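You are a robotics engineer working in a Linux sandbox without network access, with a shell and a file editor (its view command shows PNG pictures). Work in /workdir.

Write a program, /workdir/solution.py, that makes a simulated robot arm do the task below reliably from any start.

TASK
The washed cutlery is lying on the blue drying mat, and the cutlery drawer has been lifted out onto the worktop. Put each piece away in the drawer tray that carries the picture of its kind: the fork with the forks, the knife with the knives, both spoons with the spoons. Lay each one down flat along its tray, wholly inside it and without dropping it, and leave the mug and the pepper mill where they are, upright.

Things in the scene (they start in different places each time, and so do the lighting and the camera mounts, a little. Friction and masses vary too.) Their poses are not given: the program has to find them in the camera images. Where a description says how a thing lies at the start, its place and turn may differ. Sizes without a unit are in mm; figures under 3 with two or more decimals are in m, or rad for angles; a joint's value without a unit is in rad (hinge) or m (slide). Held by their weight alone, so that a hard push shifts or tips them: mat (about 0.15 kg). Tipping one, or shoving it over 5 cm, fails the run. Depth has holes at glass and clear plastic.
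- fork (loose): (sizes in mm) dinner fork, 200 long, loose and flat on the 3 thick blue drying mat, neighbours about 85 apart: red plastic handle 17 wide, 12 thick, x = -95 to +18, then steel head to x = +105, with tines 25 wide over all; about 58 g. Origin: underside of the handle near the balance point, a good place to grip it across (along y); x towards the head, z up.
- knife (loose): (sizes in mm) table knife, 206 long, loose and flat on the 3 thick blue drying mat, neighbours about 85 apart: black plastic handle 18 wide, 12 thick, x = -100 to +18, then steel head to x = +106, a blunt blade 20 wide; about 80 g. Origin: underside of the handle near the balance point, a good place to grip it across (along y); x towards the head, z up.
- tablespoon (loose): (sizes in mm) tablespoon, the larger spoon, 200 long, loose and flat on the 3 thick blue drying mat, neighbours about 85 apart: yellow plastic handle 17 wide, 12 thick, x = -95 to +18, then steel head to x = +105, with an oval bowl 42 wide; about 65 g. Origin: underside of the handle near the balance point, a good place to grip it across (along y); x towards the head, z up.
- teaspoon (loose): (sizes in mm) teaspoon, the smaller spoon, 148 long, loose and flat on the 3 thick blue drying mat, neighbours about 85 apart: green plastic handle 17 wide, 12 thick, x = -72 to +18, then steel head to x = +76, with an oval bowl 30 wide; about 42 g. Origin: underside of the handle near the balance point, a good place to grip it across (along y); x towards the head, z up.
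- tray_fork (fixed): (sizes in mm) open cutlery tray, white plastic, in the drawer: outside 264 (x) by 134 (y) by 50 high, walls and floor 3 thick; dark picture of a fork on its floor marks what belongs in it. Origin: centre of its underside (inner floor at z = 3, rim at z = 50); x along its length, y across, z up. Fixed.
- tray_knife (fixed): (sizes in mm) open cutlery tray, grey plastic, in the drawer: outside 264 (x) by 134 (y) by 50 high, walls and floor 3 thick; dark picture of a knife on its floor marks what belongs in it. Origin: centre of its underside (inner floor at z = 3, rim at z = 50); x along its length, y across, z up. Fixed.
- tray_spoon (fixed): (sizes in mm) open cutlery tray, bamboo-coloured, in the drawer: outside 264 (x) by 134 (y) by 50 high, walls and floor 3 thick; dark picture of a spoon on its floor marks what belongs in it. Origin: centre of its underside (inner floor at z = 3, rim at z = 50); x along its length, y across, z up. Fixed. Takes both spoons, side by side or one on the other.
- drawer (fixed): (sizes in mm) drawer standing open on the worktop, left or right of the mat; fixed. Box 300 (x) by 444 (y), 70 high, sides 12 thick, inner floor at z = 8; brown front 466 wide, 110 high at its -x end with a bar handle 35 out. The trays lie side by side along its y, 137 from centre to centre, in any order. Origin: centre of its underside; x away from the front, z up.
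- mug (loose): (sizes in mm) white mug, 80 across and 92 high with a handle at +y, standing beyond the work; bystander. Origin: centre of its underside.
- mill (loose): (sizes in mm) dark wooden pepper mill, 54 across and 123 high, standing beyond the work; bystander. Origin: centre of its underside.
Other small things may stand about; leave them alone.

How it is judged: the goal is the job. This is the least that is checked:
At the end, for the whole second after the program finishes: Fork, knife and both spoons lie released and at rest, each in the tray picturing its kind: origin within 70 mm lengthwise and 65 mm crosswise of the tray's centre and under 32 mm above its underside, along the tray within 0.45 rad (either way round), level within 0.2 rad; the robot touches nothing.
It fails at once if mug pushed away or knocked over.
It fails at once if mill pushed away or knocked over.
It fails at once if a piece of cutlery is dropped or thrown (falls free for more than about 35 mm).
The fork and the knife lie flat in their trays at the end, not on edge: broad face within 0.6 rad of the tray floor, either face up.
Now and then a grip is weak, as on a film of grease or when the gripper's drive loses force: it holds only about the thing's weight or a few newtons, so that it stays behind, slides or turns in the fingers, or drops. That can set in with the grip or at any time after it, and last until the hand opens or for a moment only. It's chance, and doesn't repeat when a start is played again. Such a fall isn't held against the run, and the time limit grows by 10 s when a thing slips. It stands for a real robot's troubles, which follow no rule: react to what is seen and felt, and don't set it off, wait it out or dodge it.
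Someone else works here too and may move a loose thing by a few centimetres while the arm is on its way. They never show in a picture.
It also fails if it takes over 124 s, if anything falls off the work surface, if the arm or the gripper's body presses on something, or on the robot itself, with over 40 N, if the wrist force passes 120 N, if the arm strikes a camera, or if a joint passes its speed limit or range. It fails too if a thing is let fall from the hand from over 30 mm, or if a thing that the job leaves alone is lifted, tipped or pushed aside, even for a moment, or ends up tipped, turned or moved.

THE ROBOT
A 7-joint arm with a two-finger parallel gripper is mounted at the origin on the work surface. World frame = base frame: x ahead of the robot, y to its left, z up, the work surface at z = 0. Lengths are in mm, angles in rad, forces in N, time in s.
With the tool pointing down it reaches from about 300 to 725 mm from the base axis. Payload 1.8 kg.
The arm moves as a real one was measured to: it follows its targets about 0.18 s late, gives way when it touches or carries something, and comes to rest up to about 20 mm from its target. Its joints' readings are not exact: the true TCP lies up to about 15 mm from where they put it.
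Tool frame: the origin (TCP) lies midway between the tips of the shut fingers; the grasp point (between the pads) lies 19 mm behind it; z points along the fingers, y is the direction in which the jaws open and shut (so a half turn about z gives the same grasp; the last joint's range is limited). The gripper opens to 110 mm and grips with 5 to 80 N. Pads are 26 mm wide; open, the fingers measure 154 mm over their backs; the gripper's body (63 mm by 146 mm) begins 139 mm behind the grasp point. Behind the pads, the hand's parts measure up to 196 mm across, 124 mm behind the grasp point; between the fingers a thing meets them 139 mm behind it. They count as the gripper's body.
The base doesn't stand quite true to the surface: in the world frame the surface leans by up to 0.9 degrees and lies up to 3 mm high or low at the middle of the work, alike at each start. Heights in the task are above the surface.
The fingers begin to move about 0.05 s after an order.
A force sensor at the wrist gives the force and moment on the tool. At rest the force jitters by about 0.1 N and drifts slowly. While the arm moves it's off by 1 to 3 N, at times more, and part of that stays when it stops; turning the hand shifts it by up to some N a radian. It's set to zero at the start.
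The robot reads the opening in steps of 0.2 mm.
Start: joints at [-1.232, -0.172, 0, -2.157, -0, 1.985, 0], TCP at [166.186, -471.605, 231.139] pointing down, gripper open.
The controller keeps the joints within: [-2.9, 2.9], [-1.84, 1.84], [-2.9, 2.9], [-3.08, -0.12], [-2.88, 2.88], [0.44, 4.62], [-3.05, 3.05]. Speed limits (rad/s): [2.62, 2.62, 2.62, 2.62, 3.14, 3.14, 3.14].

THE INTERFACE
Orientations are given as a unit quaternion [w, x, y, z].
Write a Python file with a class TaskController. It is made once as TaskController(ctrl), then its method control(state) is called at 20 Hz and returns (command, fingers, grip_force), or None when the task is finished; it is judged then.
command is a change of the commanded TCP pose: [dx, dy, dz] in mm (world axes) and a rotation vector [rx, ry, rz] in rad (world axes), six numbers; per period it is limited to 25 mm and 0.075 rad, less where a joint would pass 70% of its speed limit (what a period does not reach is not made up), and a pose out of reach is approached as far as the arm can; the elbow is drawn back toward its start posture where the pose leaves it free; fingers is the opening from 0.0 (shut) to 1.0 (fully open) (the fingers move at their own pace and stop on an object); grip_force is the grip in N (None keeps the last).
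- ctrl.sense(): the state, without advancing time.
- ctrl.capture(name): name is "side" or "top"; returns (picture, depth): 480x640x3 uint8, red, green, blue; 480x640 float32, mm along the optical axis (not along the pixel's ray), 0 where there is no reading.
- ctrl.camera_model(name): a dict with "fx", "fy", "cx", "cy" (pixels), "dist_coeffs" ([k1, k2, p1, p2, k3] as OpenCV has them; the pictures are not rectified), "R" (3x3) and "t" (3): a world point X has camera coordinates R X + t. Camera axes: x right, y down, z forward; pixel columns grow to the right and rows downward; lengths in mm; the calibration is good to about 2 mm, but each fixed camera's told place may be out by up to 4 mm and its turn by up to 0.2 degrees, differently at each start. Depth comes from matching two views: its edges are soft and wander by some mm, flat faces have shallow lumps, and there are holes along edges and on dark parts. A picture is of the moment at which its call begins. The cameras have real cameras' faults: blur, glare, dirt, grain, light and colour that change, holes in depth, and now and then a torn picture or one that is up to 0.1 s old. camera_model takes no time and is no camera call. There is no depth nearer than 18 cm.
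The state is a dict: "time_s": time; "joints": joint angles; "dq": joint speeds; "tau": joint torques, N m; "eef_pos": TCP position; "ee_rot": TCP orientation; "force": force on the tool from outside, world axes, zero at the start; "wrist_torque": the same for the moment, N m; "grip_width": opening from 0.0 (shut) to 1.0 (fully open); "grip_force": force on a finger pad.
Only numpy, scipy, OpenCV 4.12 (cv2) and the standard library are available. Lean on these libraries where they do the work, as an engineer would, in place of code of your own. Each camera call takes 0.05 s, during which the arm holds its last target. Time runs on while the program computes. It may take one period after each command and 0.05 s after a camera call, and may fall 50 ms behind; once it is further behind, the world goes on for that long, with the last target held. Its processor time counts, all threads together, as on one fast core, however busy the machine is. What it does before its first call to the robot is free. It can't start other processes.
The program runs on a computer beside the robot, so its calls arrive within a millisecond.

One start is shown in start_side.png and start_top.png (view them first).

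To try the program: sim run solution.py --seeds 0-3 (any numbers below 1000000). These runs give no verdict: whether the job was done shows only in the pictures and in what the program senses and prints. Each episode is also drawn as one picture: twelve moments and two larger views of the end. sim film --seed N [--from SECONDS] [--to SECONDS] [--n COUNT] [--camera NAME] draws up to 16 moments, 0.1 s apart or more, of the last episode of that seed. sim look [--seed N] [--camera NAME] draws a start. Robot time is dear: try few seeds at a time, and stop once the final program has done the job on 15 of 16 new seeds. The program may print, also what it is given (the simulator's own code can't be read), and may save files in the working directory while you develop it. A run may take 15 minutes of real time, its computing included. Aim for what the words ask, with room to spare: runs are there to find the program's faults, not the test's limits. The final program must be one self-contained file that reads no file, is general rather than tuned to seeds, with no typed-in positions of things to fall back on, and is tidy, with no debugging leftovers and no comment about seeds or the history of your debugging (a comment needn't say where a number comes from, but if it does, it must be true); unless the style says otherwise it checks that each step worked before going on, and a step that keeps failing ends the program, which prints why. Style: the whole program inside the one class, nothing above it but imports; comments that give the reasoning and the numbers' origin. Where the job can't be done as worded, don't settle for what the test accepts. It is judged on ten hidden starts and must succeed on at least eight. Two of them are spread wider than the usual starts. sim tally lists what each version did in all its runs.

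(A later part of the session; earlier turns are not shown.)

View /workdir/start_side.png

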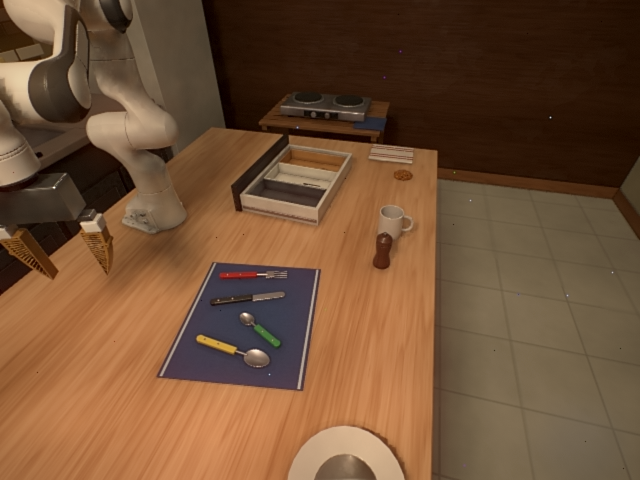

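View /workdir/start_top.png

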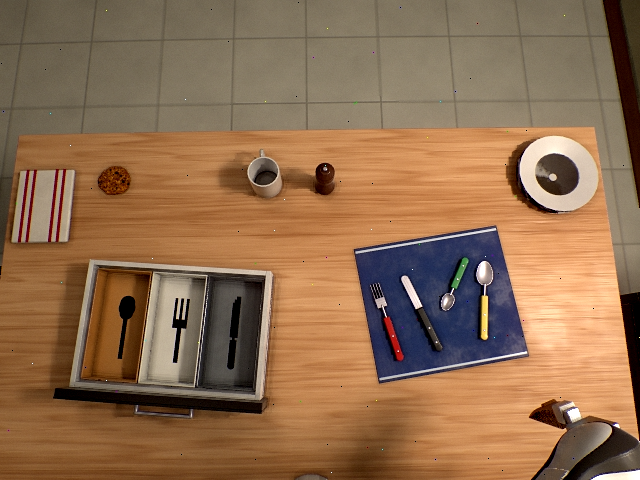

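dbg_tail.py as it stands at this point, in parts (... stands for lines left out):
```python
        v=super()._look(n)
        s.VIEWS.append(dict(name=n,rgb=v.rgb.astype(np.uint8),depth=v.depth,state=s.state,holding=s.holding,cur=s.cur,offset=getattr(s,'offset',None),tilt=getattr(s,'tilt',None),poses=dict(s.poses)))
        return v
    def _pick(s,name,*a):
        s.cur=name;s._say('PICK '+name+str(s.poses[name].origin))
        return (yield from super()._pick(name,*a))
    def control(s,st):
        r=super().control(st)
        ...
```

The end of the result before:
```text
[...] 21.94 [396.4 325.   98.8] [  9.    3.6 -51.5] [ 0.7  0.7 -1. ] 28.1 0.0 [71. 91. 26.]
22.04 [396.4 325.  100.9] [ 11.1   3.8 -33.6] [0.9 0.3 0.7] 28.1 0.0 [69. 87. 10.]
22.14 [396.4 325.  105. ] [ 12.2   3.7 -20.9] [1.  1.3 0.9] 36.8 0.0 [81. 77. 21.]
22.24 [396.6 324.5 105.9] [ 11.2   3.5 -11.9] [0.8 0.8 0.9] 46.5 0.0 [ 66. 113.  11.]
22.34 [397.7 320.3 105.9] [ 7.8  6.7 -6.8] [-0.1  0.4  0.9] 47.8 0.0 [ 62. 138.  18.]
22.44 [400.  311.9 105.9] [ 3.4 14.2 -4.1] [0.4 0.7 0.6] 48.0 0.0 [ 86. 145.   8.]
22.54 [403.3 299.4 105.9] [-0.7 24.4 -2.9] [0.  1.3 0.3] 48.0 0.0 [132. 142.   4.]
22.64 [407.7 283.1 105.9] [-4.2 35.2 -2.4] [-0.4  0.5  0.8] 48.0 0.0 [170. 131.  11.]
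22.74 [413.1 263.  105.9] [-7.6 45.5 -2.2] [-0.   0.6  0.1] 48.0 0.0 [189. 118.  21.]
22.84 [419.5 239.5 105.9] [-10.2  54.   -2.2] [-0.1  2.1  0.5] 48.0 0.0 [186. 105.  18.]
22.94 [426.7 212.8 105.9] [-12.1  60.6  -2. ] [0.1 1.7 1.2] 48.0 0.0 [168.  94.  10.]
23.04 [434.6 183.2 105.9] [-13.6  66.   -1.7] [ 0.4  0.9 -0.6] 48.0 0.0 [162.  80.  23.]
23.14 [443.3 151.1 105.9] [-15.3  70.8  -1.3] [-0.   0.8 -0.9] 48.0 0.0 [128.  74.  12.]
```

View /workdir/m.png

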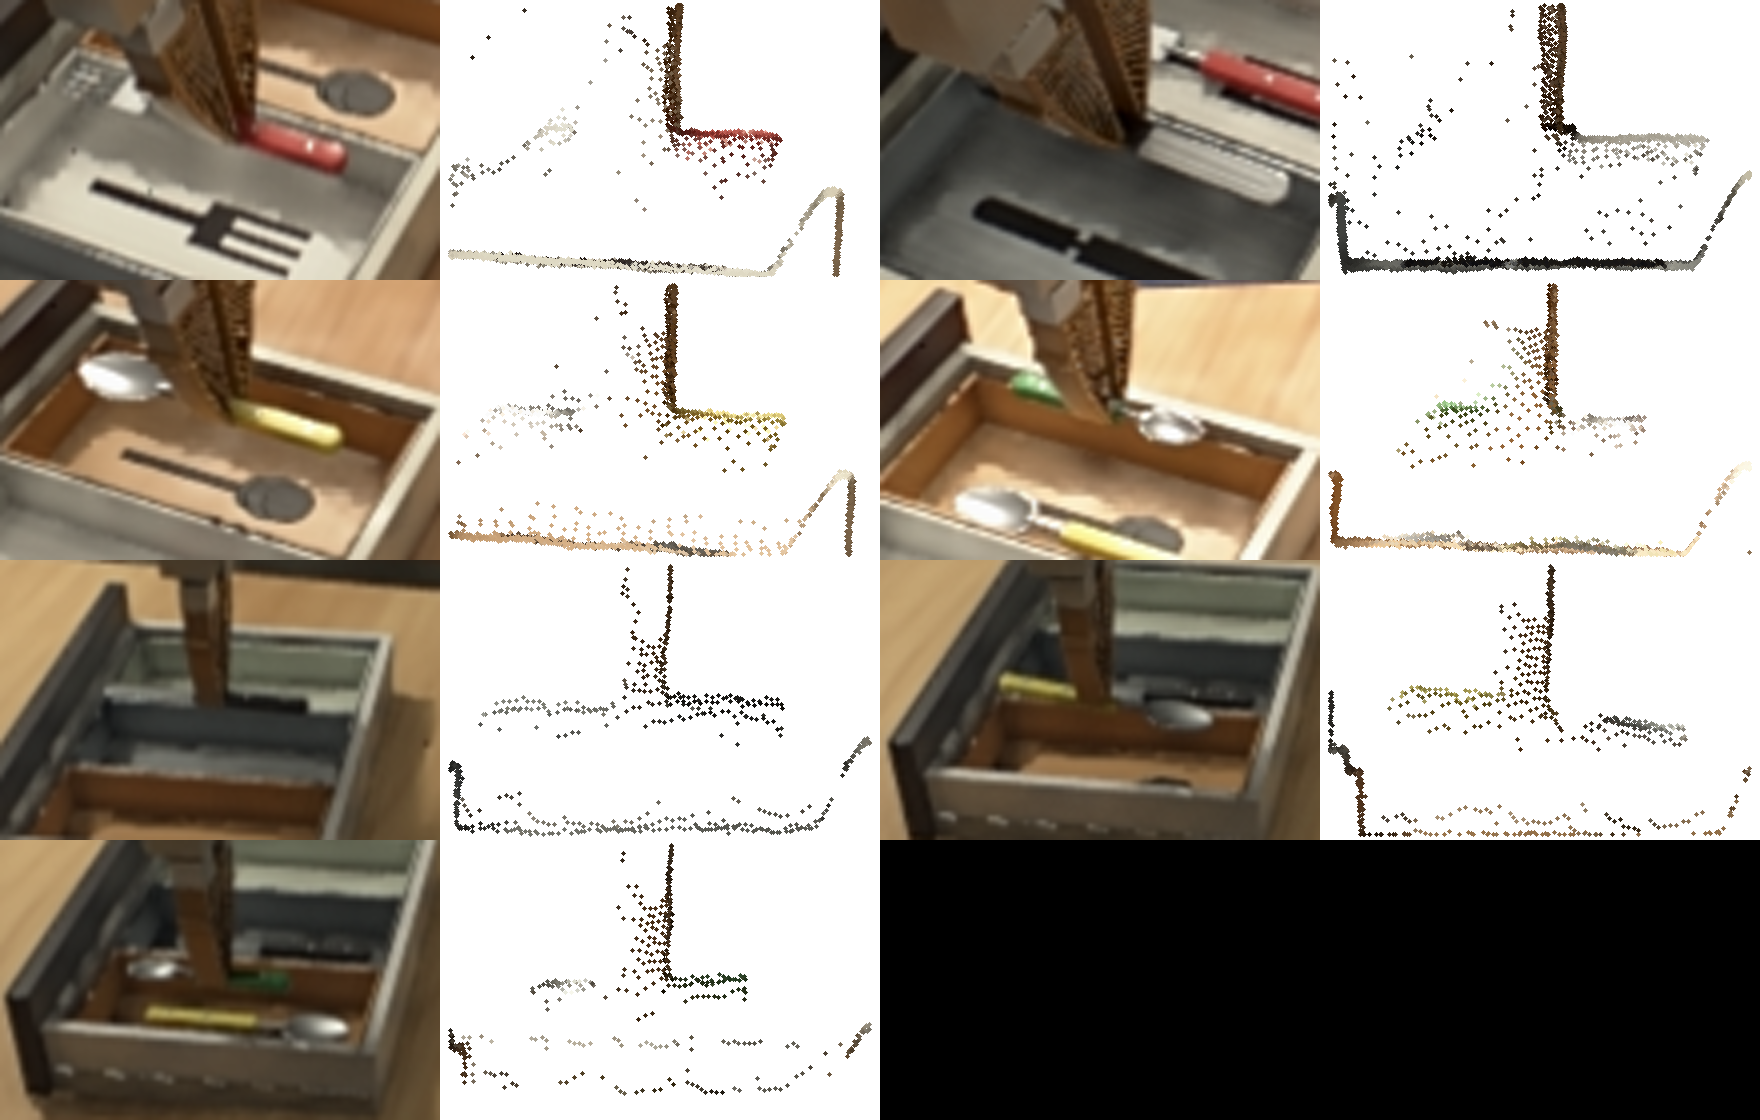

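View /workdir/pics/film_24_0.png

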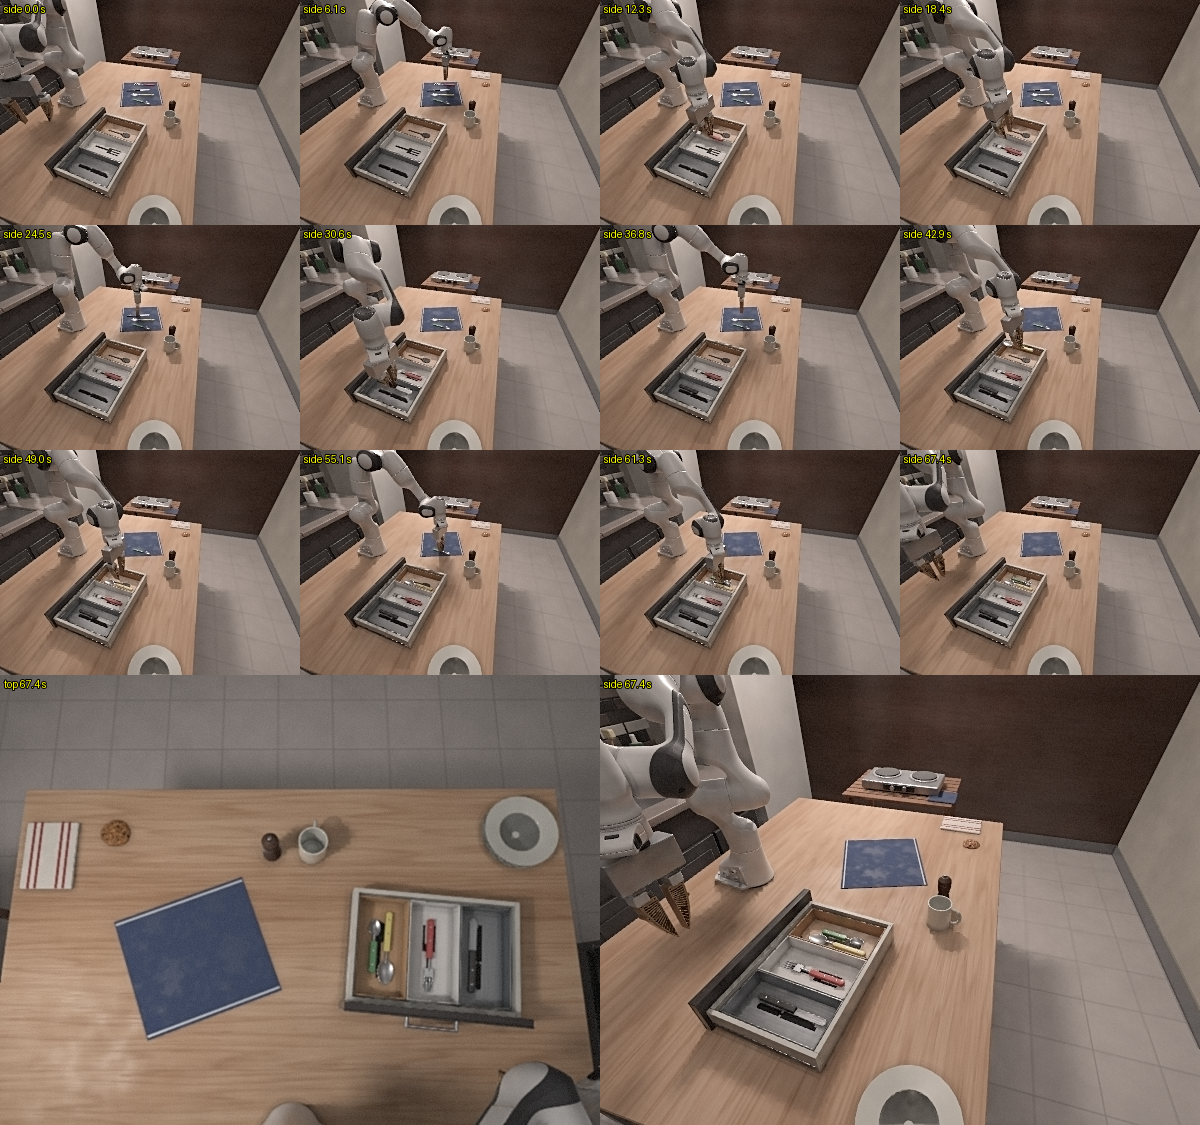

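```bash
cd /workdir; python3 - <<'E'
s=open('solution.py').read()
def rep(a,b,new,incl=False):
    global s
    i=s.index(a); j=s.index(b,i) if b else len(s)
    s=s[:i]+new+s[j:]
def sub(a,b):
    global s
    assert s.count(a)==1,a
    s=s.replace(a,b)
rep("    # The grip is just behind","    def __init__",'''    GRIP_FORCE = 40
    PERIOD = 0.05
    TRIES = 4                # per piece
    ARM_HEIGHT = 135         # only the arm is higher than this: the mill, at 123, is the tallest
    PARK_HEIGHT = 200

''')
sub("        self.time_limit = self.TIME_LIMIT\n","")
sub("        self.laid = set()        # pieces that the hand has laid down in their trays\n",
"""        self.offset = np.zeros(3)             # true minus read position of the fingertips
        self.tilt = Rotation.identity()       # the same for the orientation
""")
rep("        pictures, depths = zip","        view = SimpleNamespace(camera",'''        frames = [self.ctrl.capture(name)]
        self.state = self.ctrl.sense()        # the arm's pose at the middle frame
        pictures, depths = zip(*frames, self.ctrl.capture(name), self.ctrl.capture(name))
''')
rep("    def _read_trays","    def _find_mat",'''    def _read_trays(self, view):
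        """Tells the trays apart by their pictures, with their colours as a second opinion.

        The spoon has the broadest filled part (its bowl); the fork's tines spread wider than
        the knife's blade. Colour alone would not do, as glare can turn the grey tray white.
        """
        axes = self._axes(self.drawer_yaw)
        centres = [self.drawer + k * self.TRAY_PITCH * axes[1] + [0, 0, self.TRAY_FLOOR]
                   for k in (-1, 0, 1)]
        as_spoon, as_fork = [], []
        for centre in centres:
            rgb = self._sample(view.camera, view.rgb, self._grid(centre, axes, 105, 34, 1))
            floor = cv2.GaussianBlur(rgb.max(2), (0, 0), 1)
            paper = cv2.morphologyEx(floor, cv2.MORPH_CLOSE, np.ones((57, 1)),
                                     borderType=cv2.BORDER_REPLICATE)
            dark = 1 - floor / (paper + 1)
            labels = cv2.connectedComponents(np.uint8(dark > 0.55 * np.percentile(dark, 95)))[1]
            ink = (labels > 0) & np.isin(labels, labels[28:41])       # what crosses the middle
            filled = cv2.distanceTransform(np.uint8(ink), cv2.DIST_L2, 5).max()
            spread = np.percentile((len(ink) - ink.argmax(0) - ink[::-1].argmax(0)) * ink.any(0), 85)
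            red, _, blue = np.median(rgb[~ink], 0) + 25
            # Each cue is scaled to differ by about 1 between the trays that it tells apart.
            as_spoon.append(filled / 9 + 2 * (red - blue) / red)
            as_fork.append(spread / 15 + np.log(red + blue))
        fork, knife, spoon = max(permutations(range(3)),
                                 key=lambda p: 2 * as_spoon[p[2]] + as_fork[p[0]] - as_fork[p[1]])
        self.trays = {"fork": centres[fork], "knife": centres[knife], "spoon": centres[spoon]}
        self.dbg = as_spoon, as_fork, (fork, knife, spoon)

''')
sub('''        arm = view.points[..., 2] > 135
        view.clear = cv2.erode((~arm).astype(np.float32), np.ones((9, 9)))
''','''        arm = cv2.morphologyEx(np.uint8(view.points[..., 2] > self.ARM_HEIGHT), cv2.MORPH_OPEN,
                               np.ones((2, 2)))
        arm = cv2.morphologyEx(arm, cv2.MORPH_CLOSE, np.ones((21, 21)))    # over its depth holes
        view.clear = np.float32(1 - cv2.dilate(arm, np.ones((9, 9))))
''')
sub('''        for name, size in self.PIECES.items():
            rough, middle''','''        for name, size in self.PIECES.items():
            last = self.poses.get(name)
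            if last and self._sample(view.camera, view.clear, self._grid(
                    last.origin, self._axes(last.yaw), size.tip + 20, 40, 4)).min() < 1:
                continue                      # the arm hides some of it
            rough, middle''')
sub('''            if self._head_behind(view, name, middle, yaw):
                yaw,''','''            if last and np.linalg.norm(middle - last.middle) < 25:
                reverse = np.cos(yaw - last.yaw) < 0
            else:
                reverse = self._head_behind(view, name, middle, yaw)
            if reverse:
                yaw,''')
rep("        points = view.points[::2, ::2].reshape(-1, 3)\n        self.obstacles","        return seen","")
sub('''    def _pose(self, name''','''    def _note_obstacles(self, view):
        """Keeps the points that stand clear of the floors and the pieces on them."""
        points = view.points[view.clear > 0][::2]
        self.obstacles = points[(points[:, 2] > 32) & (points[:, 2] < self.ARM_HEIGHT)]

    def _pose(self, name''')
rep("        The sizes were fitted","        return np.minimum(body",'''        The sizes come from side-camera depth pictures and from touching down: a 49 by 146 box
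        from 158 to 230, and fingers 26 wide that thicken from 5 at the tip to 38.
        """
        x, y, z = abs(local[:, 0]), abs(local[:, 1]), local[:, 2]
        body = np.max([x - 24.3, y - 73, z - 230, 158 - z], 0)
        y = y - opening / 2
        finger = np.max([x - 13 - 0.01 * z, -y, (y - 5 - 0.4 * z) / 1.08, y - 38, -z, z - 122], 0)
''')
rep("        local = (view.points - tip","    def _measure_hand",'''        return (view.points.reshape(-1, 3) - np.float32(tip)) @ np.float32(rotation.as_matrix())

''')
sub("self._in_hand_frame(view).reshape(-1, 3)","self._in_hand_frame(view)")
sub("((z > 20) & (z < 105)) | ((z > 165) & (z < 210))","((z > 25) & (z < 110)) | ((z > 170) & (z < 215))")
sub("((z >= 210) & (z < 240) & (y > 52))","((z >= 215) & (z < 245) & (y > 52))")
rep("    def _has_moved","    # ---------------------------------------------------------------- moving",'''    def _has_moved(self, view, name):
        """Whether the side camera sees the handle clearly somewhere else than it was.

        From so low an angle shadows shift a find by up to 12 mm, so less does not count.
        """
        pose, evidence = self.poses[name], self._evidence(view)[name]
        axis = pose.middle * [1, 1, 0] + [0, 0, self.MAT_TOP + self.HANDLE_HEIGHT / 2]
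        score, middle, yaw = self._search(view, evidence, name, axis, pose.yaw, 120, 1.5,
                                          np.linspace(-0.6, 0.6, 21))
        along, across, _ = abs(self._axes(pose.yaw) @ (middle - axis))
        length = self.NECK - self.PIECES[name].butt
        here, there = (self._sample(view.camera, evidence,
                                    self._grid(at, self._axes(turn), length / 2, 8, 2)).mean()
                       for at, turn in ((axis, pose.yaw), (middle, yaw)))
        self.dbg5 = score, here, there, along, across, yaw - pose.yaw
        return (score > 0.12 and here < 0.9 * there
                and (along > 15 or across > 12 or abs(yaw - pose.yaw) > 0.2))

    def _measure_held(self, view, ends):
        """How the piece sits in the fingers: the x of its two ends, and its slope along x.

        Holes and thin tines can make it look shorter but never longer, so the expected ends
        are shifted only by what is seen to stick out beyond them.
        """
        local, points = self._in_hand_frame(view), view.points.reshape(-1, 3)
        near = (abs(local[:, 1]) < 14) & (np.hypot(local[:, 0], local[:, 2]) < 170)
        local, points = local[near], points[near]
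        free = self._drawer_distance((points - self.drawer) @ self._axes(self.drawer_yaw).T) > 18
        spots = local[free & ((abs(local[:, 0]) > 24) | (local[:, 2] < -15))][:, ::2] - [0, 6]
        slopes = np.linspace(-1.5, 1.5, 101)
        along = spots @ [np.cos(slopes), np.sin(slopes)]
        across = spots @ [-np.sin(slopes), np.cos(slopes)]
        # Each half votes, so that a piece hanging a little low is not taken for a sloping one.
        votes = [np.sqrt((np.exp(-((across - lift) / 4) ** 2) * half).sum(0))
                 for lift in (-6, -3, 0, 3) for half in (along > 0, along < 0)]
        votes = np.reshape(votes, (4, 2, -1)).sum(1).max(0)
        best = votes.argmax()
        seen = np.sort(along[abs(across[:, best]) < 9, best])
        if len(seen) < 20:
            self._say("the side camera does not show the held piece: going by the grip alone")
            return ends, 0
        slide = min(seen[1] - ends[0], 0) + max(seen[-2] - ends[1], 0)
        self.dbg8 = len(seen), slopes[best], seen[1] - ends[0], seen[-2] - ends[1]
        return ends + (slide if abs(slide) > 6 else 0), slopes[best]

''')
sub('self.FULL_OPENING < 8:','self.FULL_OPENING < 2:')
sub("speed=400","speed=450")
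rep("    def _settle","    def _fingers",'''    def _settle(self):
        """Steers for up to 1.2 s until the hand is slow and within 3 mm of the reference in plan."""
        for _ in range(round(1.2 / self.PERIOD)):
            before = self._hand()[0]
            yield from self._step(*self.trail[-1])
            tip = self._hand()[0]
            if (np.linalg.norm((tip - self.trail[-1][0])[:2]) < 3
                    and np.linalg.norm(tip - before) < 0.7):
                return

    def _touch_down(self, lowest, force, swerve=lambda height: 0):
        """Lowers the hand until it feels this force or is at the lowest height, and eases off.

        Returns the height reached. At 30 mm/s the lag adds a few newtons to the force.
        swerve gives a sideways displacement for each height.
        """
        unloaded = self.state["force"][2]
        while self._hand()[0][2] > lowest and self.trail[-1][0][2] > lowest - 35:
            if self.state["force"][2] - unloaded > force:
                yield from self._wait(0.15)             # a jolt passes, a contact stays
                if self.state["force"][2] - unloaded > 0.8 * force:
                    break
            position, rotation = self.trail[-1]
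            drop = (30 if position[2] < lowest + 30 else 55) * self.PERIOD
            aside = swerve(position[2] - drop) - swerve(position[2])
            yield from self._step(position + aside - [0, 0, drop], rotation, (1, 1, 0))
        height = self._hand()[0][2]
        for _ in range(12):
            if self.state["force"][2] - unloaded < 3 or self._hand()[0][2] > height + 0.7:
                break
            position, rotation = self.trail[-1]
            yield from self._step(position + [0, 0, 1.5], rotation, (0, 0, 0))
        return height

''')
rep("    def _travel","    def _outline",'''    def _travel(self, target, rotation, lowest):
        """Goes above the target, 40 mm over whatever stands within a piece's reach of the way."""
        start = self.trail[-1][0]
        way = (target - start)[:2]
        spots = self.obstacles[:, :2] - start[:2]
        nearest = np.clip(spots @ way / max(way @ way, 1), 0, 1)[:, None] * way
        near = np.linalg.norm(spots - nearest, axis=1) < 125
        height = max(lowest, np.max(self.obstacles[near, 2], initial=0) + 40)
        yield from self._rise(height)
        yield from self._move(np.r_[target[:2], height], rotation)

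    def _hover(self, position, rotation):
        """Stops at a position and measures the hand there. Returns the side view."""
        yield from self._move(position, rotation)
        yield from self._wait(0.45)
        view = self._look("side")
        self._measure_hand(view)
        self._rebase()
        return view

    # ---------------------------------------------------------------- the job

    def _park_and_look(self):
        """Draws the arm out of the top camera's view, to the nearer side, and finds the pieces."""
        park = self.park * [1, 1 if self.trail[-1][0][1] * self.park[1] > 0 else -1, 1]
        yield from self._travel(park, self._orientation(park, self._hand_yaw())[0], park[2])
        yield from self._wait(0.3)
        view = self._look("top")
        seen = self._find_pieces(view)
        self._note_obstacles(view)
        return seen

''')
rep("        others = [self._outline","    def _is_put_away",'''        axes = self._axes(pose.yaw)
        others = [self._outline(n, p) for n, p in self.poses.items() if n != name]
        local = (np.vstack([self.obstacles, *others]) - pose.origin) @ axes.T
        # Within 15 mm of its axis, points are the piece's own blurred edge.
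        local = local[(abs(local[:, 1]) > 15) & (local[:, 2] > 3)]
        plans = []
        for x in (0, -8, -16, -24):           # at the balance point unless there is no room
            near = local[abs(local[:, 0] - x) < 20]
            room = abs(near[:, 1]) - np.minimum(5 + 0.4 * near[:, 2], 38) - self.HANDLE_HALF
            left, right = (np.min(room[side * near[:, 1] > 0], initial=99) / 2 for side in (1, -1))
            plans.append((min(left, right, 6) + 0.1 * x, x, *np.clip([left, right], 5, 15)))
        _, x, left, right = max(plans)
        return (x, pose.origin + x * pose.along + (left - right) / 2 * axes[1],
                2 * self.HANDLE_HALF + left + right)

    def _pick(self, name, check_moved):
        """Grips and lifts a piece. Returns the x of its butt and tip in the hand, or None."""
        pose, size = self.poses[name], self.PIECES[name]
        slope = np.clip(pose.slope, -0.5, 0.5) if abs(pose.slope) > 0.15 else 0
        x, target, self.opening = self._plan_grip(name)
        floor = self._floor_under(target)
        lies_flat = target[2] < floor + 9
        rotation, sign = self._orientation(target, pose.yaw, slope)
        yield from self._travel(target, rotation, target[2] + 75)
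        view = yield from self._hover(target + [0, 0, 75], rotation)
        if check_moved and lies_flat and floor == self.MAT_TOP and self._has_moved(view, name):
            self._say(f"the {name} seems to have been moved")
            return None
        yield from self._move(target + [0, 0, 30], rotation)
        yield from self._settle()
        # A piece that lies across a rim has no floor to feel: there the depth's height must do.
        height = yield from self._touch_down(floor - 12 if lies_flat else target[2] + 2, 3)
        self.dbg6 = height - floor, self._hand()[0] - target
        if height > max(floor, target[2]) + 7:
            self._say(f"the fingers came down on something instead of beside the {name}")
            self._rebase()
            return None
        width = yield from self._fingers(0)
        self.dbg7 = width
        if not 7 < width < 22:
            self._say(f"the fingers closed to {width:.0f} mm, which is not the {name}'s handle")
            yield from self._fingers(width + 15)
            self._rebase()
            return None
        self.holding = True
        self._rebase()
        yield from self._rise(target[2] + 60)
        return sign * (np.array([size.butt, size.tip]) - x) if self.holding else None

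    def _plan_place(self, name):
        """Where in its tray the piece's middle is to lie."""
        size, axes = self.PIECES[name], self._axes(self.drawer_yaw)
        centre = self.trays[size.tray]
        # 20 mm aside keeps two bowls apart and the open fingers (half opening 14, 24 thick at
        # the rim) off the wall; it also leaves the black knife visible beside its black picture.
        aside = 0 if name == "fork" else 20 * np.sign(axes[1] @ (self.drawer - centre) + 1)
        for other, pose in self.poses.items():
            local = axes @ (pose.middle - centre)
            if other != name and (abs(local[:2]) < self.TRAY_INSIDE).all():
                aside = -np.copysign(20, local[1])
        return centre + aside * axes[1]

    def _place(self, name, ends):
        """Carries the piece to its tray and lays it down. Returns whether it did."""
        size, spot = self.PIECES[name], self._plan_place(name)
        rotation, _ = self._orientation(spot, self.drawer_yaw)
        along, sign = rotation.apply([1, 0, 0]), np.sign(ends[1] - ends[0])
        ends = np.sort(ends)
        yield from self._travel(spot - ends.mean() * along, rotation, 110)
        for _ in range(self.TRIES):
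            if not self.holding:
                return False
            view = yield from self._hover(np.r_[(spot - ends.mean() * along)[:2], 110], rotation)
            ends, slope = self._measure_held(view, ends)
            target = spot - ends.mean() * along
            # A piece that has turned in the fingers is set on its low end and laid down on an
            # arc about that end; a lighter grip lets it turn back.
            low_end = ends[0] if slope > 0 else ends[1]
            droop = abs(low_end * np.sin(slope)) if abs(slope) > 0.15 else 0

            def swerve(height):
                rise = np.clip(height - self.TRAY_FLOOR, 0, droop)
                return along * (low_end - np.sign(low_end) * np.sqrt(low_end ** 2 - rise ** 2))

            height = min(75 + droop, 125)
            yield from self._move(np.r_[target[:2], height] + swerve(height), rotation)
            yield from self._settle()
            self.force = self.GRIP_FORCE / 2 if droop else self.GRIP_FORCE
            height = yield from self._touch_down(self.TRAY_FLOOR - 12, 8 if droop else 5, swerve)
            self.force = self.GRIP_FORCE
            self.dbg6 = height - self.TRAY_FLOOR, self._hand()[0] - target
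            if not self.holding:
                self._rebase()
                return False
            if height < self.TRAY_FLOOR + self.HANDLE_HEIGHT + 6:   # the floor, or the other spoon
                self.holding = False
                yield from self._fingers(28)
                self._rebase()
                handle = spot - sign * along * (size.tip - self.NECK) / 2
                self.poses[name] = self._pose(name, handle, np.arctan2(*(sign * along)[1::-1]), 0)
                return True
            self._say(f"the {name} caught on something {height - self.TRAY_FLOOR:.0f} mm up")
            self._rebase()
            spot = (spot + self.trays[size.tray]) / 2
        raise RuntimeError(f"the {name} will not go down into its tray")

''')
rep("    def _job",None,'''    def _job(self):
        self.park = np.r_[self.state["eef_pos"][:2], self.PARK_HEIGHT]
        top = self._survey()
        self.offset[2] = -top.camera.plane @ np.r_[self.mat[:2], 1]
        self._rebase()
        self._find_pieces(top)
        self._note_obstacles(top)
        laid, tries, idle_looks = set(), dict.fromkeys(self.PIECES, 0), 0
        trusted = None      # a piece that a second look found unmoved: the side camera misleads
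        while True:
            ready = [n for n in self.PIECES
                     if n in self.poses and n not in laid and tries[n] < self.TRIES]
            if ready:
                # One that has given trouble waits: the others' going makes room for it.
                name = min(ready, key=lambda n: tries[n] // 2)
                tries[name] += 1
                ends = yield from self._pick(name, check_moved=name != trusted)
                if ends is not None and (yield from self._place(name, ends)):
                    laid.add(name)
                    self._say(f"the {name} is laid in its tray")
                    if len(laid) < len(self.PIECES):
                        yield from self._rise(115)
                        self._find_pieces(self._look("top"))
                    continue
                last = self.poses.pop(name)
                yield from self._park_and_look()
                unmoved = name in self.poses and np.linalg.norm(
                    self.poses[name].origin - last.origin) < 8
                trusted = name if unmoved else None
                continue
            seen = yield from self._park_and_look()
            for name in laid & seen:
                if not self._is_put_away(name):
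                    self._say(f"the {name} does not lie properly in its tray")
                    laid.remove(name)
            if len(laid) == len(self.PIECES):
                unseen = ", ".join(sorted(laid - seen))
                self._say("done" + (f", though the last look did not show: {unseen}" if unseen
                                    else ": all four pieces are seen in their trays"))
                return
            idle_looks += 1
            if idle_looks > self.TRIES:
                raise RuntimeError("; ".join(
                    f"the {n} " + (f"failed {tries[n]} times" if n in self.poses else "is not seen")
                    for n in self.PIECES if n not in laid))
''')
open('solution.py','w').write(s)
t=open('dbg_tail.py').read().replace("def _pick(s,name,*a)","def _pick(s,name,**a)").replace("_pick(name,*a)","_pick(name,**a)");open('dbg_tail.py','w').write(t)
E
OMP_NUM_THREADS=1 python3 off.py | grep -e ^g -e MISS | sed 's/.*\[/[/'; cat solution.py dbg_tail.py > t.py; sim run t.py --seeds 2-5
```

```text
[1.31 0.95 3.19 8.66 7.31 8.3 ]
[1.45 1.06 3.32 8.47 6.74 7.92]
[1.31 1.   2.3  8.66 7.63 8.59]
[1.43 1.1  3.37 8.4  6.46 7.78]
[1.46 1.04 3.11 8.66 7.35 7.98]
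[1.51 1.07 3.3  8.36 6.71 7.74]
[1.53 1.15 3.29 8.43 7.18 7.9 ]
[1.43 0.9  3.38 8.24 6.63 7.7 ]
[1.49 1.16 3.39 8.35 6.8  7.84]
[1.27 1.13 3.25 8.59 7.24 8.28]
[1.5  1.13 3.41 8.36 6.64 7.63]
[1.45 1.11 3.26 8.35 6.47 7.82]
[1.69 1.19 3.4  8.38 6.9  7.85]
[1.62 1.23 3.41 8.52 7.09 7.72]
[1.49 1.23 3.48 8.14 6.27 7.36]
[1.33 1.11 2.88 8.66 7.59 8.42]
[1.53 1.14 3.35 8.48 6.82 8.05]
[1.66 1.23 3.38 8.23 6.72 8.06]
[1.57 1.2  3.41 8.37 6.81 7.85]
[1.31 1.11 2.96 8.59 7.59 8.32]
seed 2: ran (74.99 s, 0.69 s of it while the program computed)
  peaks (forces smoothed over 0.04 s; joint_speed as a share of its limit): {'wrist_N': 9.79, 'joint_speed': 0.44}
  printed:
      0.3 s  PICK fork[495.01 272.9    2.13]
      4.8 s    dbg4 [-13.34   1.76  -1.24   1.15  10.12   2.77] 0.86 459
      4.8 s    dbg5 0.64 0.77 0.78 1.5 1.5 0.0
      7.4 s    dbg6 0.52 [ 1.83 -0.45  2.22]
      7.8 s    dbg7 14.43
     11.8 s    dbg4 [12.84  3.27  2.12 -1.27 -5.73 -1.21] 0.94 643
     11.8 s    dbg8 181 0.0 28.52 -10.14
     15.2 s    dbg6 1.32 [ 0.76 -1.06  1.5 ]
     15.6 s  the fork is laid in its tray
     16.4 s  PICK knife[547.35 316.7    0.8 ]
     20.1 s    dbg4 [-9.19 -9.16 -4.32 -2.75  4.37 -0.27] 0.83 452
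     20.1 s    dbg5 0.54 0.7 0.7 1.5 0.0 0.0
     22.7 s    dbg6 0.17 [ 0.23 -1.98  2.92]
     23.0 s    dbg7 15.43
     26.9 s    dbg4 [ 9.49  2.93  3.93  0.83 -3.47 -1.82] 0.93 759
     26.9 s    dbg8 240 0.03 -7.01 -10.42
     30.1 s    dbg6 1.16 [ 1.54 -0.69  1.21]
     30.4 s  the knife is laid in its tray
     31.2 s  PICK tablespoon[445.41 190.33   0.32]
     34.1 s    dbg4 [-5.93 -9.22 -1.49 -4.12  3.64 -1.32] 0.88 506
     34.1 s    dbg5 0.51 0.6 0.6 3.0 1.5 0.0
     36.6 s    dbg6 -0.21 [ 0.17 -0.06  3.21]
     37.0 s    dbg7 14.43
     41.5 s    dbg4 [15.1   6.98  1.22  2.61 -8.   -0.16] 0.93 624
     41.5 s    dbg8 250 0.03 -45.35 -7.59
     44.9 s    dbg6 36.74 [ 1.1   3.79 35.71]
     44.9 s  the tablespoon caught on something 37 mm up
     46.0 s    dbg4 [ 0.76 -1.14 -1.58 -1.53 -0.79 -0.88] 0.92 626
     46.0 s    dbg8 320 0.18 31.64 37.21
     50.8 s    dbg6 -0.47 [ 0.38 -0.55 -0.27]
     51.2 s  the tablespoon is laid in its tray
     52.0 s  PICK teaspoon[460.01  87.2    2.72]
     55.4 s    dbg4 [-11.35  -8.59   1.54  -1.41   7.72   5.05] 0.91 560
     55.4 s    dbg5 0.64 0.71 0.74 3.0 1.5 0.0
     58.0 s    dbg6 1.25 [1.81 0.23 2.25]
     58.3 s    dbg7 14.43
     62.3 s    dbg4 [13.96  1.14 -0.55 -3.15 -6.45  1.56] 0.95 713
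     62.3 s    dbg8 136 0.03 -75.73 -7.43
     65.0 s    dbg6 58.12 [ 0.93 -1.5  57.89]
     65.0 s  the teaspoon caught on something 58 mm up
     66.0 s    dbg4 [ 0.38  0.87 -0.55  0.88 -0.48  0.71] 0.92 777
     66.0 s    dbg8 141 0.12 83.27 67.4
     70.5 s    dbg6 3.28 [ 0.93 -2.23  3.84]
     70.8 s  the teaspoon is laid in its tray
     73.4 s  done: all four pieces are seen in their trays
    final {'fork': (0.5400362610816956, 0.7431832551956177), 'knife': (0.44017577171325684, 0.5588040947914124), 'tablespoon': (0.451316237449646, 0.5865446925163269), 'teaspoon': (0.5694743394851685, 0.7855977416038513)}
    fork [-6.56 -0.09 -2.27] -0.01 0.0
    knife [  1.16 -24.02  -2.37] 0.01 -0.03
    tablespoon [ 2.2  17.8  -3.48] 0.03 -0.02
    teaspoon [ 2.72 -9.91  2.32] 0.01 0.06
    tag 460_-386
seed 3: ran (64.98 s, 0.58 s of it while the program computed)
  peaks (forces smoothed over 0.04 s; joint_speed as a share of its limit): {'wrist_N': 9.48, 'joint_speed': 0.38}
  printed:
      0.3 s  PICK fork[ 454.01 -378.72    1.11]
      3.8 s    dbg4 [ 1.98  6.59 -0.69  3.32  0.6  -1.67] 0.93 661
      3.8 s    dbg5 0.73 0.89 0.89 3.0 0.0 0.0
      7.1 s    dbg6 0.73 [-3.01  1.87  2.88]
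      7.4 s    dbg7 14.43
     12.4 s    dbg4 [-12.89  -2.67  -4.67   0.24   5.6    2.38] 0.86 415
     12.4 s    dbg8 40 0.0 9.06 -9.84
     15.6 s    dbg6 1.3 [0.38 0.73 1.51]
     15.9 s  the fork is laid in its tray
     16.7 s  PICK knife[ 423.36 -321.3     2.8 ]
     20.9 s    dbg4 [10.91  2.32  5.38 -0.2  -5.31 -1.52] 0.94 538
     20.9 s    dbg5 0.41 0.48 0.57 1.5 4.5 0.0
     23.5 s    dbg6 0.24 [-0.02  0.77  1.1 ]
     23.9 s    dbg7 15.43
     27.6 s    dbg4 [-11.54  -3.61  -2.44  -1.6    8.88  -1.86] 0.89 629
     27.6 s    dbg8 61 -0.06 9.54 -7.41
     30.8 s    dbg6 1.23 [0.98 0.53 1.46]
     31.2 s  the knife is laid in its tray
     32.0 s  PICK tablespoon[ 467.19 -106.86    1.64]
     34.6 s    dbg4 [ 4.76  4.87  1.22  3.97 -3.42 -1.21] 0.94 677
     34.6 s    dbg5 0.43 0.5 0.5 0.0 0.0 -0.06
     37.2 s    dbg6 0.02 [-0.12  0.16  2.05]
     37.6 s    dbg7 14.43
     41.1 s    dbg4 [-4.46 -9.46 -2.49 -8.57  0.99 -1.95] 0.89 547
     41.1 s    dbg8 52 -0.06 8.71 -17.87
     45.1 s    dbg6 1.17 [1.26 1.43 1.3 ]
     45.5 s  the tablespoon is laid in its tray
     46.3 s  PICK teaspoon[ 522.8  -233.69    1.78]
     49.7 s    dbg4 [ 0.54 15.16  2.98 10.96  2.21 -0.65] 0.94 552
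     49.7 s    dbg5 0.75 0.89 0.9 1.5 0.0 0.0
     52.3 s    dbg6 1.07 [-0.98  0.54  3.1 ]
     52.7 s    dbg7 14.43
     56.6 s    dbg4 [ -7.33 -12.69  -3.43 -10.46   3.38   0.31] 0.88 590
     56.6 s    dbg8 32 -0.06 21.12 -15.41
     60.5 s    dbg6 0.25 [1.34 1.49 0.42]
     60.9 s  the teaspoon is laid in its tray
     63.4 s  done: all four pieces are seen in their trays
    final {'fork': (0.2507252097129822, 0.37933096289634705), 'knife': (0.473393976688385, 0.6265852451324463), 'tablespoon': (0.5221677422523499, 0.6630076766014099), 'teaspoon': (0.5844935178756714, 0.7673962116241455)}
    fork [-9.1  -6.26 -1.42] -0.01 -0.0
    knife [ 3.32 15.8  -1.41] 0.01 -0.03
    tablespoon [ 1.16 22.77 -0.24] -0.01 0.02
    teaspoon [  2.95 -17.43  -0.54] -0.01 -0.0
    tag 424_372
seed 4: ran (64.33 s, 0.58 s of it while the program computed)
  peaks (forces smoothed over 0.04 s; joint_speed as a share of its limit): {'wrist_N': 9.02, 'joint_speed': 0.46}
  printed:
      0.3 s  PICK fork[504.6  470.1    0.75]
      5.5 s    dbg4 [-17.49   3.44  -4.47   1.86   5.73   0.86] 0.78 406
      5.5 s    dbg5 0.3 0.71 0.74 4.22 4.76 -0.06
      8.0 s    dbg6 0.41 [0.38 0.23 3.22]
      8.3 s    dbg7 14.43
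     12.8 s    dbg4 [ 7.35  7.26  2.89  3.82 -0.16  1.16] 0.94 535
     12.8 s    dbg8 116 0.0 -1.29 -42.45
     16.1 s    dbg6 0.31 [ 0.51 -0.34  0.54]
     16.5 s  the fork is laid in its tray
     17.3 s  PICK knife[494.12 362.36   1.34]
     20.9 s    dbg4 [-9.69 -6.54 -1.37 -5.17  4.31 -0.42] 0.83 493
     20.9 s    dbg5 0.26 0.45 0.47 24.23 3.05 -0.06
     23.4 s    dbg6 1.04 [0.4  0.7  3.29]
     23.8 s    dbg7 15.43
     28.3 s    dbg4 [12.12  9.53  2.99  7.19 -5.01  0.69] 0.93 668
     28.3 s    dbg8 235 -0.06 0.07 -10.33
     31.3 s    dbg6 1.94 [ 1.03 -0.91  2.07]
     31.7 s  the knife is laid in its tray
     32.5 s  PICK tablespoon[474.74 262.43   0.37]
     36.1 s    dbg4 [-9.06 -6.5  -3.66 -6.86  2.34 -9.01] 0.88 392
     36.1 s    dbg5 0.32 0.45 0.47 1.5 4.5 0.0
     38.7 s    dbg6 -1.19 [0.7  0.94 2.17]
     39.1 s    dbg7 14.43
     42.6 s    dbg4 [ 2.75  5.25  2.54  3.88  0.99 -0.68] 0.93 450
     42.6 s    dbg8 157 0.06 -5.89 -5.71
     45.6 s    dbg6 1.99 [ 0.85 -0.37  2.05]
     46.0 s  the tablespoon is laid in its tray
     46.8 s  PICK teaspoon[485.08 415.56   1.8 ]
     49.6 s    dbg4 [-7.89 -5.89 -2.21 -2.72  4.24 -3.06] 0.81 522
     49.6 s    dbg5 0.35 0.58 0.6 4.11 3.52 -0.12
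     52.2 s    dbg6 1.12 [-1.03 -1.58  2.97]
     52.5 s    dbg7 14.43
     55.8 s    dbg4 [ 6.4   6.34  1.11  3.76 -3.78  3.44] 0.95 443
     55.8 s    dbg8 78 -0.06 3.09 -13.31
     59.0 s    dbg6 0.92 [1.32 0.31 0.96]
     59.3 s  the teaspoon is laid in its tray
     62.8 s  done: all four pieces are seen in their trays
    final {'fork': (0.3143184185028076, 0.3821563720703125), 'knife': (0.30641651153564453, 0.40029317140579224), 'tablespoon': (0.522491455078125, 0.7260786890983582), 'teaspoon': (0.5334487557411194, 0.6787109971046448)}
    fork [-10.52  -2.39  -0.18] 0.0 0.02
    knife [-7.79 20.08 -2.84] 0.02 -0.02
    tablespoon [ -2.12 -21.26  -0.93] 0.0 0.0
    teaspoon [-2.72 18.28 -0.53] -0.02 0.01
    tag 528_-155
seed 5: ran (70.88 s, 0.73 s of it while the program computed)
  peaks (forces smoothed over 0.04 s; joint_speed as a share of its limit): {'wrist_N': 9.7, 'joint_speed': 0.42}
  printed:
      0.2 s  PICK fork[483.6  -22.76   0.93]
      4.0 s    dbg4 [-2.27 13.89 -8.38  7.85  2.03 -7.49] 0.89 461
      4.0 s    dbg5 0.53 0.7 0.7 1.5 0.0 0.0
      6.6 s    dbg6 -0.68 [ 0.34 -0.18  2.16]
      7.0 s    dbg7 14.43
      9.8 s    dbg4 [-3.76 -6.3  -0.73 -4.87  1.69 -2.37] 0.9 773
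      9.8 s    dbg8 68 -0.03 12.11 -13.95
     13.3 s    dbg6 0.11 [0.32 0.11 0.18]
     13.6 s  the fork is laid in its tray
     14.4 s  PICK knife[ 472.   -124.49    2.09]
     16.9 s    dbg4 [ 4.98  1.66  1.6   0.92 -1.87 -2.31] 0.95 725
     16.9 s    dbg5 0.23 0.2 0.32 2.13 10.39 0.06
     19.6 s    dbg6 -0.5 [-0.16  0.23  1.15]
     19.9 s    dbg7 15.43
     23.7 s    dbg4 [-6.11 -5.35 -4.16 -1.75  2.79  2.69] 0.85 517
     23.7 s    dbg8 51 0.06 23.12 -7.93
     26.9 s    dbg6 0.16 [0.11 0.85 0.25]
     27.2 s  the knife is laid in its tray
     28.0 s  PICK tablespoon[ 536.15 -276.63    0.86]
     31.9 s    dbg4 [12.25  5.93  2.99  1.9  -5.52 -0.67] 0.95 511
     31.9 s    dbg5 0.62 0.69 0.7 3.0 1.5 0.0
     34.4 s    dbg6 -0.66 [-0.77 -0.02  2.14]
     35.0 s    dbg7 16.43
     35.5 s  the piece has slipped out of the fingers
     38.2 s  PICK tablespoon[ 537.82 -280.54    1.86]
     40.8 s    dbg4 [ 0.38  0.75  0.15  1.   -1.81 -1.16] 0.92 562
     44.4 s    dbg6 -1.02 [-0.97 -0.62  1.  ]
     44.7 s    dbg7 12.94
     48.8 s    dbg4 [-11.07  -7.36  -0.63  -4.37   8.21   0.76] 0.88 622
     48.8 s    dbg8 72 0.0 11.33 -9.2
     52.0 s    dbg6 0.96 [1.13 0.37 1.15]
     52.3 s  the tablespoon is laid in its tray
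     53.1 s  PICK teaspoon[ 427.43 -250.07    3.23]
     56.4 s    dbg4 [12.77 -0.46  2.69 -1.06 -9.19  1.37] 0.94 473
     56.4 s    dbg5 0.59 0.71 0.71 1.5 0.0 0.0
     59.0 s    dbg6 -1.36 [ 0.56 -0.02 -0.79]
     59.4 s    dbg7 12.94
     63.1 s    dbg4 [-11.92  -3.34  -2.14  -1.67   8.74  -0.79] 0.89 629
     63.1 s    dbg8 47 0.06 15.89 -3.77
     66.3 s    dbg6 0.72 [0.67 0.29 1.05]
     66.7 s  the teaspoon is laid in its tray
     69.3 s  done: all four pieces are seen in their trays
    final {'fork': (0.4419611394405365, 0.6240538358688354), 'knife': (0.5060904026031494, 0.6777344346046448), 'tablespoon': (0.47621023654937744, 0.6051583886146545), 'teaspoon': (0.511067807674408, 0.7126824259757996)}
    fork [ 4.66 -3.61 -1.03] -0.02 0.01
    knife [  4.17 -24.32  -0.61] -0.02 0.01
    teaspoon [  7.63 -24.5   -1.25] -0.0 -0.02
    tablespoon [ 8.28 16.86 -1.42] -0.0 -0.0
    tag 439_321
seed 2 drawn, picture: /workdir/pics/film_28_2.png
seed 3 drawn, picture: /workdir/pics/film_28_3.png
seed 4 drawn, picture: /workdir/pics/film_28_4.png
seed 5 drawn, picture: /workdir/pics/film_28_5.png
4 run
```

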